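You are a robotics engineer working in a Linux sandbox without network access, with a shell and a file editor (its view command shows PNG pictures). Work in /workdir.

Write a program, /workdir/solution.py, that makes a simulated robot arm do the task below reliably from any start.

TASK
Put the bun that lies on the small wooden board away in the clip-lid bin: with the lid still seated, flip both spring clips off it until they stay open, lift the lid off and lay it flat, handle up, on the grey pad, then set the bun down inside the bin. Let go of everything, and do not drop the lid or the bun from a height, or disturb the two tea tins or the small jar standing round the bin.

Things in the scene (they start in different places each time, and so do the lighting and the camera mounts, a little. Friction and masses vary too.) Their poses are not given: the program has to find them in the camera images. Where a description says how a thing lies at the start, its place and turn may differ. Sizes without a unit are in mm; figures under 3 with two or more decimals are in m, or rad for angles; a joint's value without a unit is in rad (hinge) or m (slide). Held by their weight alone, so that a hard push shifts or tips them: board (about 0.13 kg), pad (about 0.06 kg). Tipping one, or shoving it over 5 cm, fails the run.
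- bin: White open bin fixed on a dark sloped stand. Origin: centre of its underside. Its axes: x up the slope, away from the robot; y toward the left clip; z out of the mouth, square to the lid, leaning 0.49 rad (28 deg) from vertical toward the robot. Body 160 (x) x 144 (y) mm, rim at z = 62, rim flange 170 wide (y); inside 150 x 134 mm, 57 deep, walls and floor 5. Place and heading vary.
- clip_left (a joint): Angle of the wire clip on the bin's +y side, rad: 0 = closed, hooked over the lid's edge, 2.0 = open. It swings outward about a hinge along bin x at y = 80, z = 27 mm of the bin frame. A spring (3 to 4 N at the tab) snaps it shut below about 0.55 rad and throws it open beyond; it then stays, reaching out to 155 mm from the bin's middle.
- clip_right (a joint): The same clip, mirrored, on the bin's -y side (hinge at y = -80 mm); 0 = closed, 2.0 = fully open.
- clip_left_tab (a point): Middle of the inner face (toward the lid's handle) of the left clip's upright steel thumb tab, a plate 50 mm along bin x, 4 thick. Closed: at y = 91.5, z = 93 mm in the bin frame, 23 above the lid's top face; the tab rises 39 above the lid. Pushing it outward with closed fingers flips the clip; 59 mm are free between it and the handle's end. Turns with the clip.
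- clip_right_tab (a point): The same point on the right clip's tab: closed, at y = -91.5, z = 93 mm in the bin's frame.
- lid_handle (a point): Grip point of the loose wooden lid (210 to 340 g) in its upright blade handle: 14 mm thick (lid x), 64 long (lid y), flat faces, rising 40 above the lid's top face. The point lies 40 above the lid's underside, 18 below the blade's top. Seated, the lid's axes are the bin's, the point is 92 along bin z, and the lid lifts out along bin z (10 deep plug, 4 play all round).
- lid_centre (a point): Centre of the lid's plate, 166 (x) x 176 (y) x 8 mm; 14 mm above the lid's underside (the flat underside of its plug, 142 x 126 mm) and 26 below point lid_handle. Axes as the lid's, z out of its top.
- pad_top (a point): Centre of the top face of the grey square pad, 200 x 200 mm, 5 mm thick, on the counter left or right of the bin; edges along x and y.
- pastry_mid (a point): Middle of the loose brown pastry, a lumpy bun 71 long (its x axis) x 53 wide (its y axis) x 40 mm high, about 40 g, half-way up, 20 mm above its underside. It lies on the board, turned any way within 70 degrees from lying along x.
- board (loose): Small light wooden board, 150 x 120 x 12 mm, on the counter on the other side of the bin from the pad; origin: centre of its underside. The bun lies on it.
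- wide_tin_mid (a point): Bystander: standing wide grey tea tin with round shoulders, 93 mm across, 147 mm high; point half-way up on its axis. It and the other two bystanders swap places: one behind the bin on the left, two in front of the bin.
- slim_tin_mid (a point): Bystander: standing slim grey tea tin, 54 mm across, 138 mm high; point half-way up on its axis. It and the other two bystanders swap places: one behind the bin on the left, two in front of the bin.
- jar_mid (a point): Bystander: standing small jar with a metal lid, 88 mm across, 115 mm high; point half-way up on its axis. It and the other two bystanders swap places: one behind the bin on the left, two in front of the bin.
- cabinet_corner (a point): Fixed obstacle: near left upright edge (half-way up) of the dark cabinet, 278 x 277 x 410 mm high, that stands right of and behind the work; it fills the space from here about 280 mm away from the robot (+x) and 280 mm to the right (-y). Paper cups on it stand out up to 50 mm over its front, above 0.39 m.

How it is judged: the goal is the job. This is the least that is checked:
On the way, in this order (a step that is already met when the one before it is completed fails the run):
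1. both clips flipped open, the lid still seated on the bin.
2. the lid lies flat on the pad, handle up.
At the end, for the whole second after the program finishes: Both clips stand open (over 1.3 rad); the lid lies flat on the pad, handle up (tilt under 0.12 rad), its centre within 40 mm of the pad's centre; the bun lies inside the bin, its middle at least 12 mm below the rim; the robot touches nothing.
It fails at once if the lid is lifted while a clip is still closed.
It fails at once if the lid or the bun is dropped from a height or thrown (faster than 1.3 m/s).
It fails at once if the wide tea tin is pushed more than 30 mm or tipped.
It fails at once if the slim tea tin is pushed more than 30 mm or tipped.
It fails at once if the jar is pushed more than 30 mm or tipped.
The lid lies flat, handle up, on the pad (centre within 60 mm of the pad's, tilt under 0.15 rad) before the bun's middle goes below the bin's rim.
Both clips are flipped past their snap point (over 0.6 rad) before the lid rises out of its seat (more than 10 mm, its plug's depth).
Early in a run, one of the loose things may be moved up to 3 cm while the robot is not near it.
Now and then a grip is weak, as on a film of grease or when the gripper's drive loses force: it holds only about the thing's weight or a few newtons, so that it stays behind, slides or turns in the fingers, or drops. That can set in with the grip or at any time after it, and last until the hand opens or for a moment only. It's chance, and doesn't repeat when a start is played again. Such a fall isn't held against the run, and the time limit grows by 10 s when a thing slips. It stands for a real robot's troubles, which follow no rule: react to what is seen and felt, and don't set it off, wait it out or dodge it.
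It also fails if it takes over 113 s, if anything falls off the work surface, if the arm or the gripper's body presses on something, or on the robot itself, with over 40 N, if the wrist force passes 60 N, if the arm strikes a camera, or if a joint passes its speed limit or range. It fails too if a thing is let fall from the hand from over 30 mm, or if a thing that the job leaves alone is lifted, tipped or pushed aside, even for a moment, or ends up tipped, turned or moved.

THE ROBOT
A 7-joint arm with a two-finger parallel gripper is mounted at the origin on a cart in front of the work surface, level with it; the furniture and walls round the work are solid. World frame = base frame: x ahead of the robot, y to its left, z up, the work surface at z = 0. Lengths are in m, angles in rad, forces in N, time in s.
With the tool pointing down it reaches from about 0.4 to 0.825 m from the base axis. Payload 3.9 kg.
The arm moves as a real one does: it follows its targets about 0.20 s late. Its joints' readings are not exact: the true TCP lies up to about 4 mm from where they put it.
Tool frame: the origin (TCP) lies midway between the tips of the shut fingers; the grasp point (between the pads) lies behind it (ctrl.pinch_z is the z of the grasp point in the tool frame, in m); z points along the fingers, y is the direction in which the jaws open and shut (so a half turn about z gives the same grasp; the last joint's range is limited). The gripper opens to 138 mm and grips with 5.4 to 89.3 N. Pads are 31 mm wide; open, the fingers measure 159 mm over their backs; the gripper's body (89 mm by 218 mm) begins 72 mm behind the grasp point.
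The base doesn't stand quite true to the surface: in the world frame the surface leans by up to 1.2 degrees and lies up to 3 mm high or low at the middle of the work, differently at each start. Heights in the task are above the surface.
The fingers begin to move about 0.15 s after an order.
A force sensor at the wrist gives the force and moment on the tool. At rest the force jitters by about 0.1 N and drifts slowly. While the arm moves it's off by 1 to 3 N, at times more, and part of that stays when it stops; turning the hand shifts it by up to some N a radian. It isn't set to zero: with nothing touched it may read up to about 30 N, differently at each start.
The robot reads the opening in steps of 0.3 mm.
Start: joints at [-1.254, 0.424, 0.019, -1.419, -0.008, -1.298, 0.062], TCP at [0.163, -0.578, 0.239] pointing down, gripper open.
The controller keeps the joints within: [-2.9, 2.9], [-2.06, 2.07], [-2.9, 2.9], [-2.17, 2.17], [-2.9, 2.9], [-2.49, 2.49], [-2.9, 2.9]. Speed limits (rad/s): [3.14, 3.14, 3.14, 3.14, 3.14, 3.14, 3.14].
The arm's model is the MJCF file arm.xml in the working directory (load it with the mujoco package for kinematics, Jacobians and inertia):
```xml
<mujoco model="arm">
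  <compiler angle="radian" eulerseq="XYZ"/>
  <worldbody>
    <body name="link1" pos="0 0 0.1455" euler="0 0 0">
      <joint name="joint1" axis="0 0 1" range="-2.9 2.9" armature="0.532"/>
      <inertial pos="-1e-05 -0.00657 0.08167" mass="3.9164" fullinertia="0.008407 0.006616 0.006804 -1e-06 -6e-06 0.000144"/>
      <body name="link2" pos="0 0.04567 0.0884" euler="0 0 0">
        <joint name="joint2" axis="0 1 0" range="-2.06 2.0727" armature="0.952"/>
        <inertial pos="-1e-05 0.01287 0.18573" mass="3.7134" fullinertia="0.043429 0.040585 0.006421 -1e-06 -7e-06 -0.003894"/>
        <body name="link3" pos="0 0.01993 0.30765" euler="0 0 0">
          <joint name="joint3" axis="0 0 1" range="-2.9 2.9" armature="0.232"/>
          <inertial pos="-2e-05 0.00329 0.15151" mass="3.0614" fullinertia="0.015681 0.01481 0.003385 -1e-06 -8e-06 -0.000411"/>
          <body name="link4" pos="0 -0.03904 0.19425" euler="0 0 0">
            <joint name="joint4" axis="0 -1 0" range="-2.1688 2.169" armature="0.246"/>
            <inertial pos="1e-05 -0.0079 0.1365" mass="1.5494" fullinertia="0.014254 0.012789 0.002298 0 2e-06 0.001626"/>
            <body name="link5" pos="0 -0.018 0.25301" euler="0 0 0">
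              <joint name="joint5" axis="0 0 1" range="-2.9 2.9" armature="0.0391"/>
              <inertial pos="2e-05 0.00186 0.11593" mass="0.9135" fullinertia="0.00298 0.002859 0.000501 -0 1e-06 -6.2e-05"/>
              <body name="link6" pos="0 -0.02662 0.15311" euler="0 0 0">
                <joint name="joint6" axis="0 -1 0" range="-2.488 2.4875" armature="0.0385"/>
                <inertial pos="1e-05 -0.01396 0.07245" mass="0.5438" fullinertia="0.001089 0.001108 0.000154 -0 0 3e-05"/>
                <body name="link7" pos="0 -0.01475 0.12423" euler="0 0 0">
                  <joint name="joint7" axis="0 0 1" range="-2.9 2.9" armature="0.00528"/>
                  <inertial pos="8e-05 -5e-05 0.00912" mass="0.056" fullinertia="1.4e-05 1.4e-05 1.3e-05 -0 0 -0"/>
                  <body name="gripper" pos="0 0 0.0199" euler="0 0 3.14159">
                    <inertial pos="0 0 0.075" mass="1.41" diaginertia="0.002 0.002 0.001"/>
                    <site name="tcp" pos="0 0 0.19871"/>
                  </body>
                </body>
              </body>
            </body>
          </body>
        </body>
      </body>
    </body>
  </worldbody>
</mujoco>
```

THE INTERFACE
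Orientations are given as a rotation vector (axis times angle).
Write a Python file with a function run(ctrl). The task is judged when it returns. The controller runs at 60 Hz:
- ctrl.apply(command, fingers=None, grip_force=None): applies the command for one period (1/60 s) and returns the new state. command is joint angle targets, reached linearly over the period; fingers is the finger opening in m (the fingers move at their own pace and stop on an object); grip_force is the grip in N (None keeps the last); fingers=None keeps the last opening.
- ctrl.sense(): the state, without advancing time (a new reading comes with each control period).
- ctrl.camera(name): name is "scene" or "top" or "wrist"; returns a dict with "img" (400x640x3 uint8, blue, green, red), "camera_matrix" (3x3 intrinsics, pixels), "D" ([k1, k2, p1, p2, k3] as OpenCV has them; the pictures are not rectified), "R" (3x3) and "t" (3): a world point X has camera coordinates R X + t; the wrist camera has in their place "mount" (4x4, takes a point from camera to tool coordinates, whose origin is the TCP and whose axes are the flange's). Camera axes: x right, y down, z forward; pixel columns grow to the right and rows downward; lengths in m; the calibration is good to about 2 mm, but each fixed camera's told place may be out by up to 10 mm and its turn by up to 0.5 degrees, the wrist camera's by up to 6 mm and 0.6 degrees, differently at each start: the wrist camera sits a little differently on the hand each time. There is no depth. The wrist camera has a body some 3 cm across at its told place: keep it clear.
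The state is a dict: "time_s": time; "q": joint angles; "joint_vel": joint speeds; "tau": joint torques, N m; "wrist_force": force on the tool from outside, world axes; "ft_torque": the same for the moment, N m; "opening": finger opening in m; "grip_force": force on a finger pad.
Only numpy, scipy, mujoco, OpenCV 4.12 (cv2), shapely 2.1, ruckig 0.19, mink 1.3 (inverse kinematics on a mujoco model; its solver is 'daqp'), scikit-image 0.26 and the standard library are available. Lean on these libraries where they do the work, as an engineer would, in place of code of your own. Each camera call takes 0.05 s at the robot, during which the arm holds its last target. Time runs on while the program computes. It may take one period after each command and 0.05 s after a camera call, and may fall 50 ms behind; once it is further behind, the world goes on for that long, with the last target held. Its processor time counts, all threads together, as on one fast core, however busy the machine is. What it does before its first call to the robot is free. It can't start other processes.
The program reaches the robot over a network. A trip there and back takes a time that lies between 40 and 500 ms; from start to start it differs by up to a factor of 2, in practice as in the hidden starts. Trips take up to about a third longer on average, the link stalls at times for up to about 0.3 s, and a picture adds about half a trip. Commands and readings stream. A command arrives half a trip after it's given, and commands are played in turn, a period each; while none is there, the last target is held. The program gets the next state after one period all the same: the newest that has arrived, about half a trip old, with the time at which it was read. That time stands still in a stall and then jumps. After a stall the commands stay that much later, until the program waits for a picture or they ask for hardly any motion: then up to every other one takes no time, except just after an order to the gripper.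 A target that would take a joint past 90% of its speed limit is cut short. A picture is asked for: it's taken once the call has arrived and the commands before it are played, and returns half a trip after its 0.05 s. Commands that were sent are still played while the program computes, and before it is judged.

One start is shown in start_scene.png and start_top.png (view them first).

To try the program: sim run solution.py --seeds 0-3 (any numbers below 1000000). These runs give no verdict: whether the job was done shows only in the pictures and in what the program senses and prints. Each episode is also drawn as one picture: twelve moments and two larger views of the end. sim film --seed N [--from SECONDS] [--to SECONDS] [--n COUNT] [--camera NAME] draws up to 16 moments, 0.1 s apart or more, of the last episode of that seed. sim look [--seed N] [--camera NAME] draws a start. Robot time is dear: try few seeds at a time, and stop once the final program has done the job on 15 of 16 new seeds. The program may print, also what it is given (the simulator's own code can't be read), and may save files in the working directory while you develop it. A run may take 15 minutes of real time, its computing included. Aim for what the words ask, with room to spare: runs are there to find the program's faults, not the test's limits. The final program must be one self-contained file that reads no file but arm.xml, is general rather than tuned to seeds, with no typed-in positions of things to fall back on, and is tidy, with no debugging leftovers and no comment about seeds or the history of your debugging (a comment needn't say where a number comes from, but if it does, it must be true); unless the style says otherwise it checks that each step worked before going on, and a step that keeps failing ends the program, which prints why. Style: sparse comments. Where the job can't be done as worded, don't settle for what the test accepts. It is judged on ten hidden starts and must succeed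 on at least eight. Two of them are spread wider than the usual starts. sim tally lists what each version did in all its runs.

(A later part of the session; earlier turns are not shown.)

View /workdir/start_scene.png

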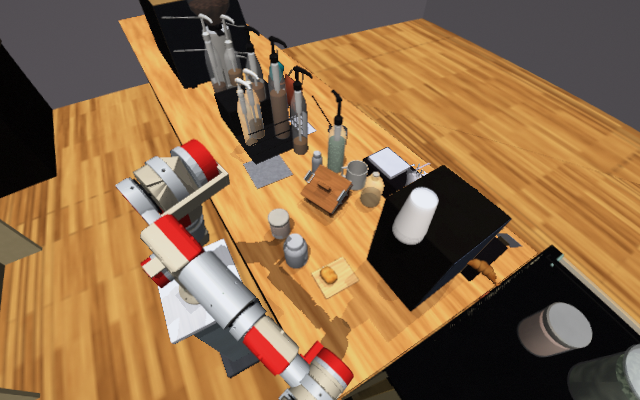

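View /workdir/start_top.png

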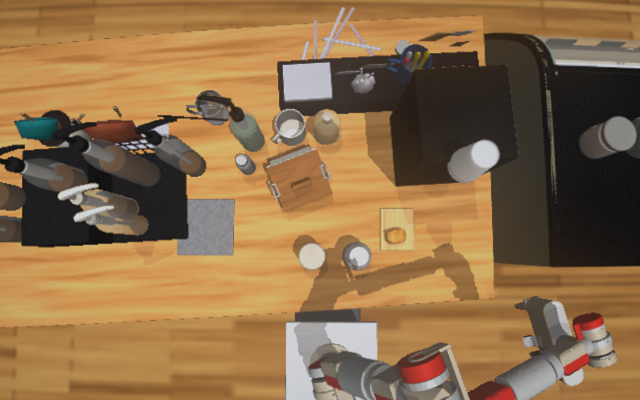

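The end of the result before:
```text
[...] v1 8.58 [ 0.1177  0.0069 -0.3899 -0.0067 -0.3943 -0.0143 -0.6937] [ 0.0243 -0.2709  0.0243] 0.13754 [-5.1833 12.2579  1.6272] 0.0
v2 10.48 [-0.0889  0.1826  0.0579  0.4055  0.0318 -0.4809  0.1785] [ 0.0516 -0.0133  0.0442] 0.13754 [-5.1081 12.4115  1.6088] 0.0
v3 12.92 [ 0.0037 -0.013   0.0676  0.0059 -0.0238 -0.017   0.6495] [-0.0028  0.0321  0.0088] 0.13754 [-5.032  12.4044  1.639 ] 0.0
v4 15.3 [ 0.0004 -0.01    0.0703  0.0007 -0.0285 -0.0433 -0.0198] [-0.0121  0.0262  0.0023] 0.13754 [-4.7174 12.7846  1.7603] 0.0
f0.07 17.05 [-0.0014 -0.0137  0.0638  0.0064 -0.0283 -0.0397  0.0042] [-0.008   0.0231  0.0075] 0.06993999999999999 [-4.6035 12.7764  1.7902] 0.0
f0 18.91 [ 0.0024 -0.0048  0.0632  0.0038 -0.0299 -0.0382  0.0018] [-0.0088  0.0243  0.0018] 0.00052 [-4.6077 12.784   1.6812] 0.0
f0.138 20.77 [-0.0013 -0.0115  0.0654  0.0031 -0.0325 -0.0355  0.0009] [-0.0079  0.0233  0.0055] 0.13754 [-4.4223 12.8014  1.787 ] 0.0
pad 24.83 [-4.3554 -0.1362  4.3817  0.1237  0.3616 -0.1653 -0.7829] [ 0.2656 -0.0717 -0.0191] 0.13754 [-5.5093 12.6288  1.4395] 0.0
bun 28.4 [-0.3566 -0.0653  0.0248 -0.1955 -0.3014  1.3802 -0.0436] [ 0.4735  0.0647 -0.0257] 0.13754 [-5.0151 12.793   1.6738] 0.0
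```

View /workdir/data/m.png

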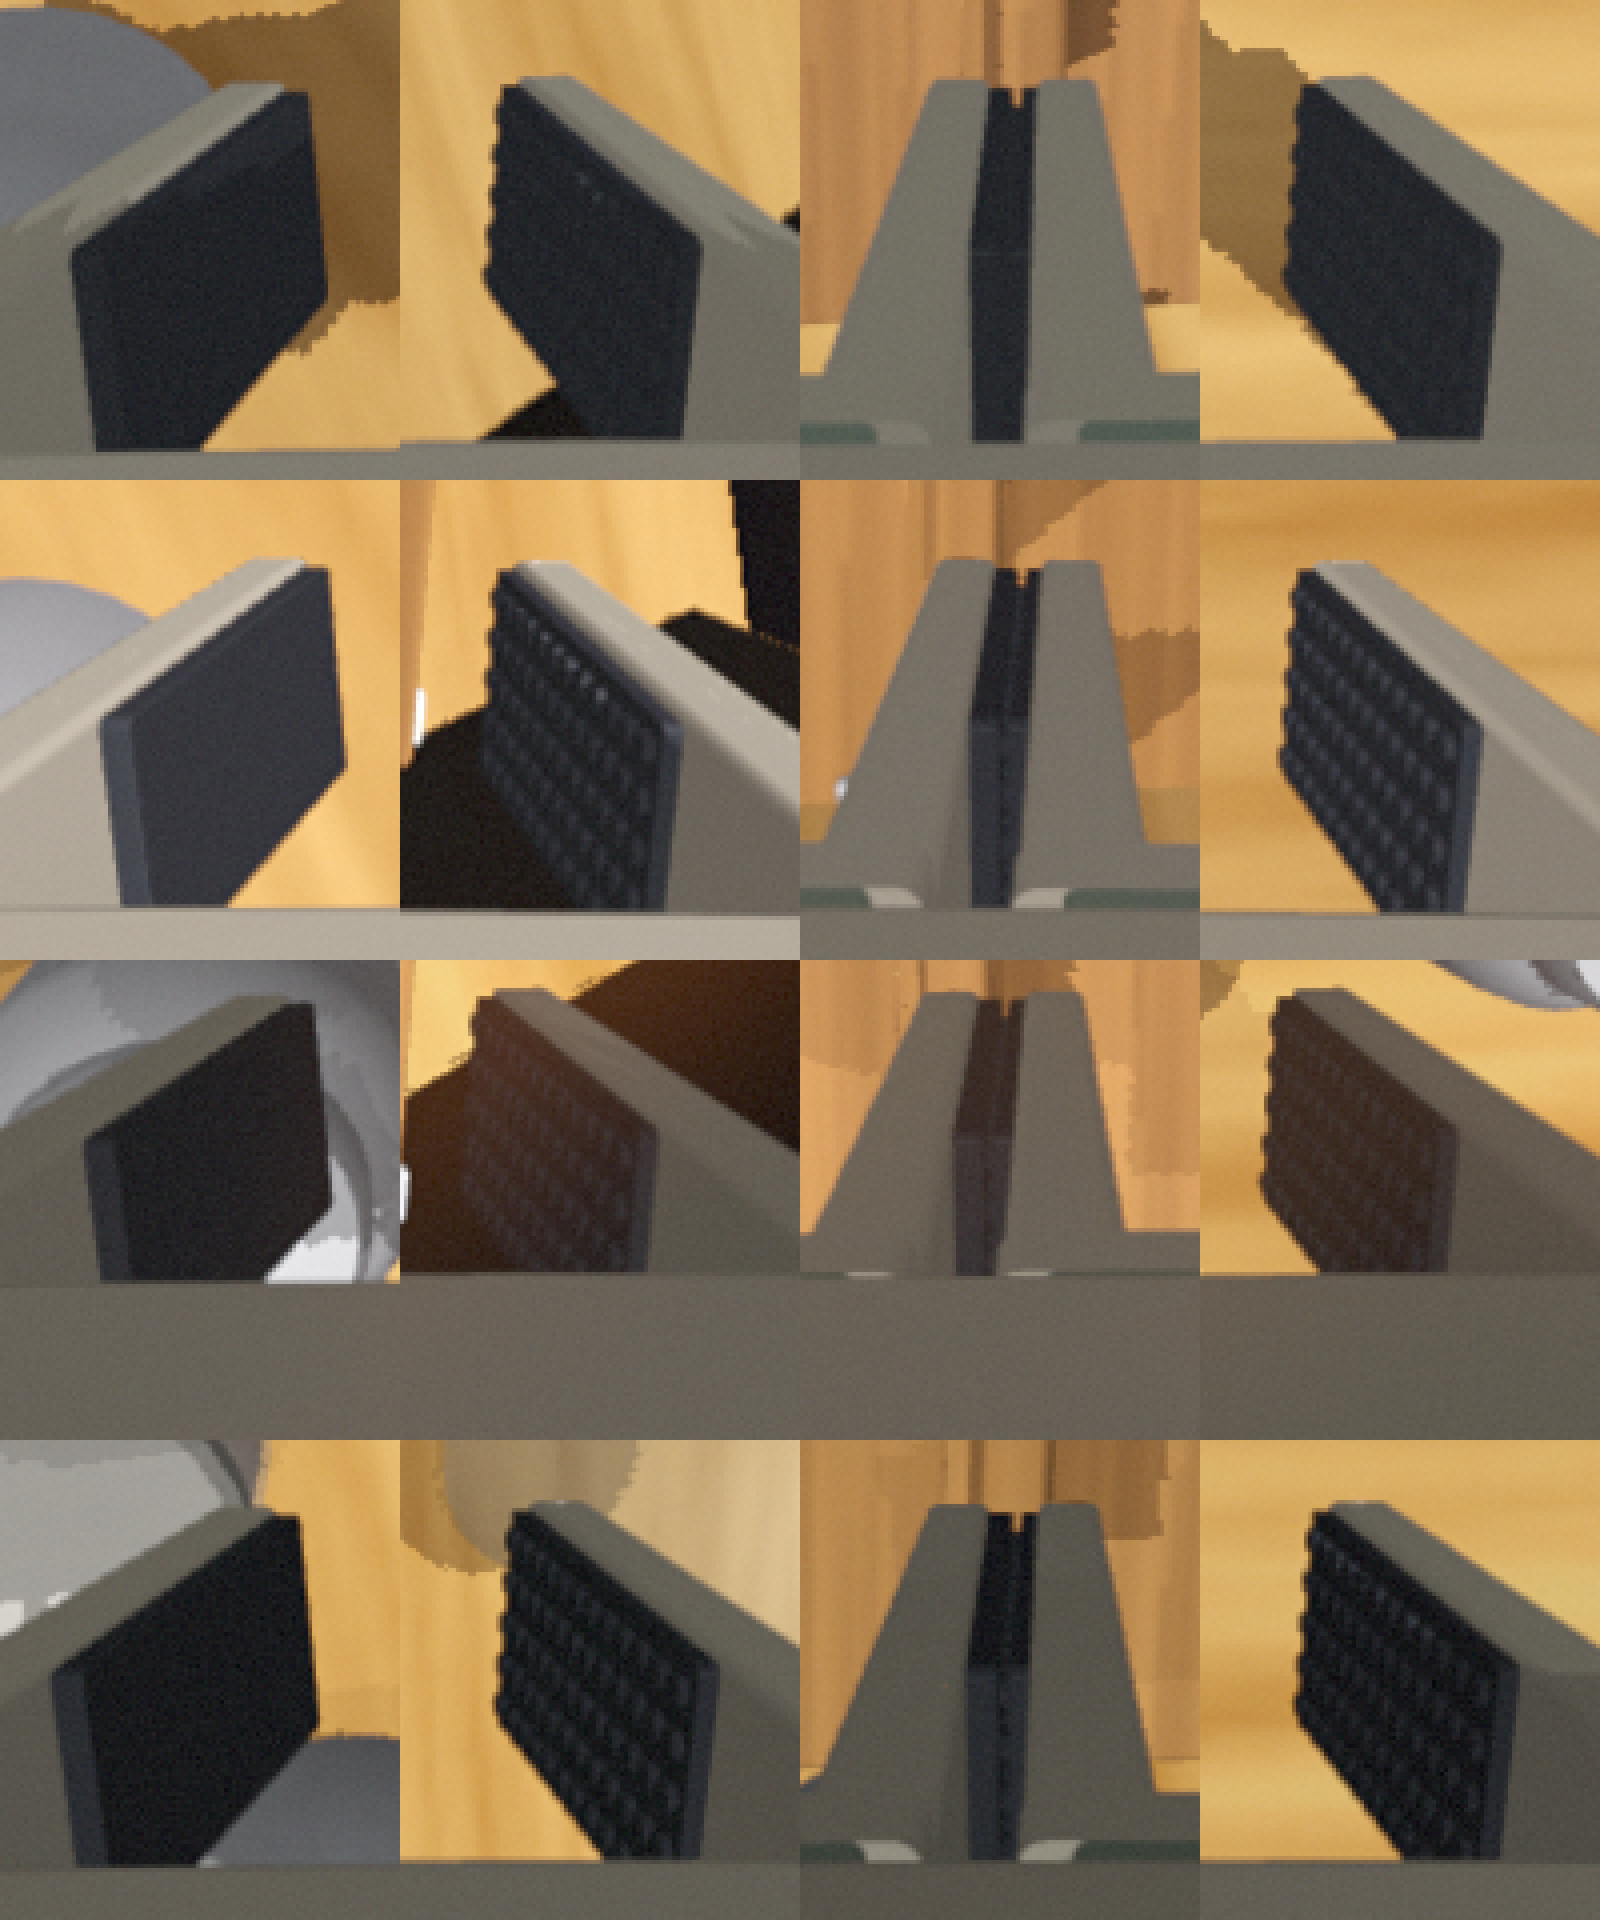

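```bash
cd /workdir; cat > dev/a2.py <<'E'
import cv2,numpy as np,pickle,glob,sys
cm=lambda v:cv2.applyColorMap(np.clip(v*255,0,255).astype('u1'),cv2.COLORMAP_TURBO)
rows=[]
for k,f in enumerate(sorted(glob.glob('data/col_*'))):
    v,l=pickle.load(open(f,'rb')); d={t:c['img'] for t,n,c,s,q in v}
    def F(t):
        B,G,R=cv2.GaussianBlur(d[t].astype('f'),(0,0),.8).transpose(2,0,1)
        return (G-B)/np.maximum(R-B,8),np.log((G+3)/(B+3)),(R-B)/(R+1)
    rows.append(np.hstack([cm((F('v3')[0]-.3)/.4),cm(F('v3')[2]),cm(F('bun')[1]),cm(F('pad')[1])]))
cv2.imwrite('data/m.png',cv2.resize(np.vstack(rows),None,fx=.75,fy=.75))
E
python dev/a2.py
```

View /workdir/data/m.png

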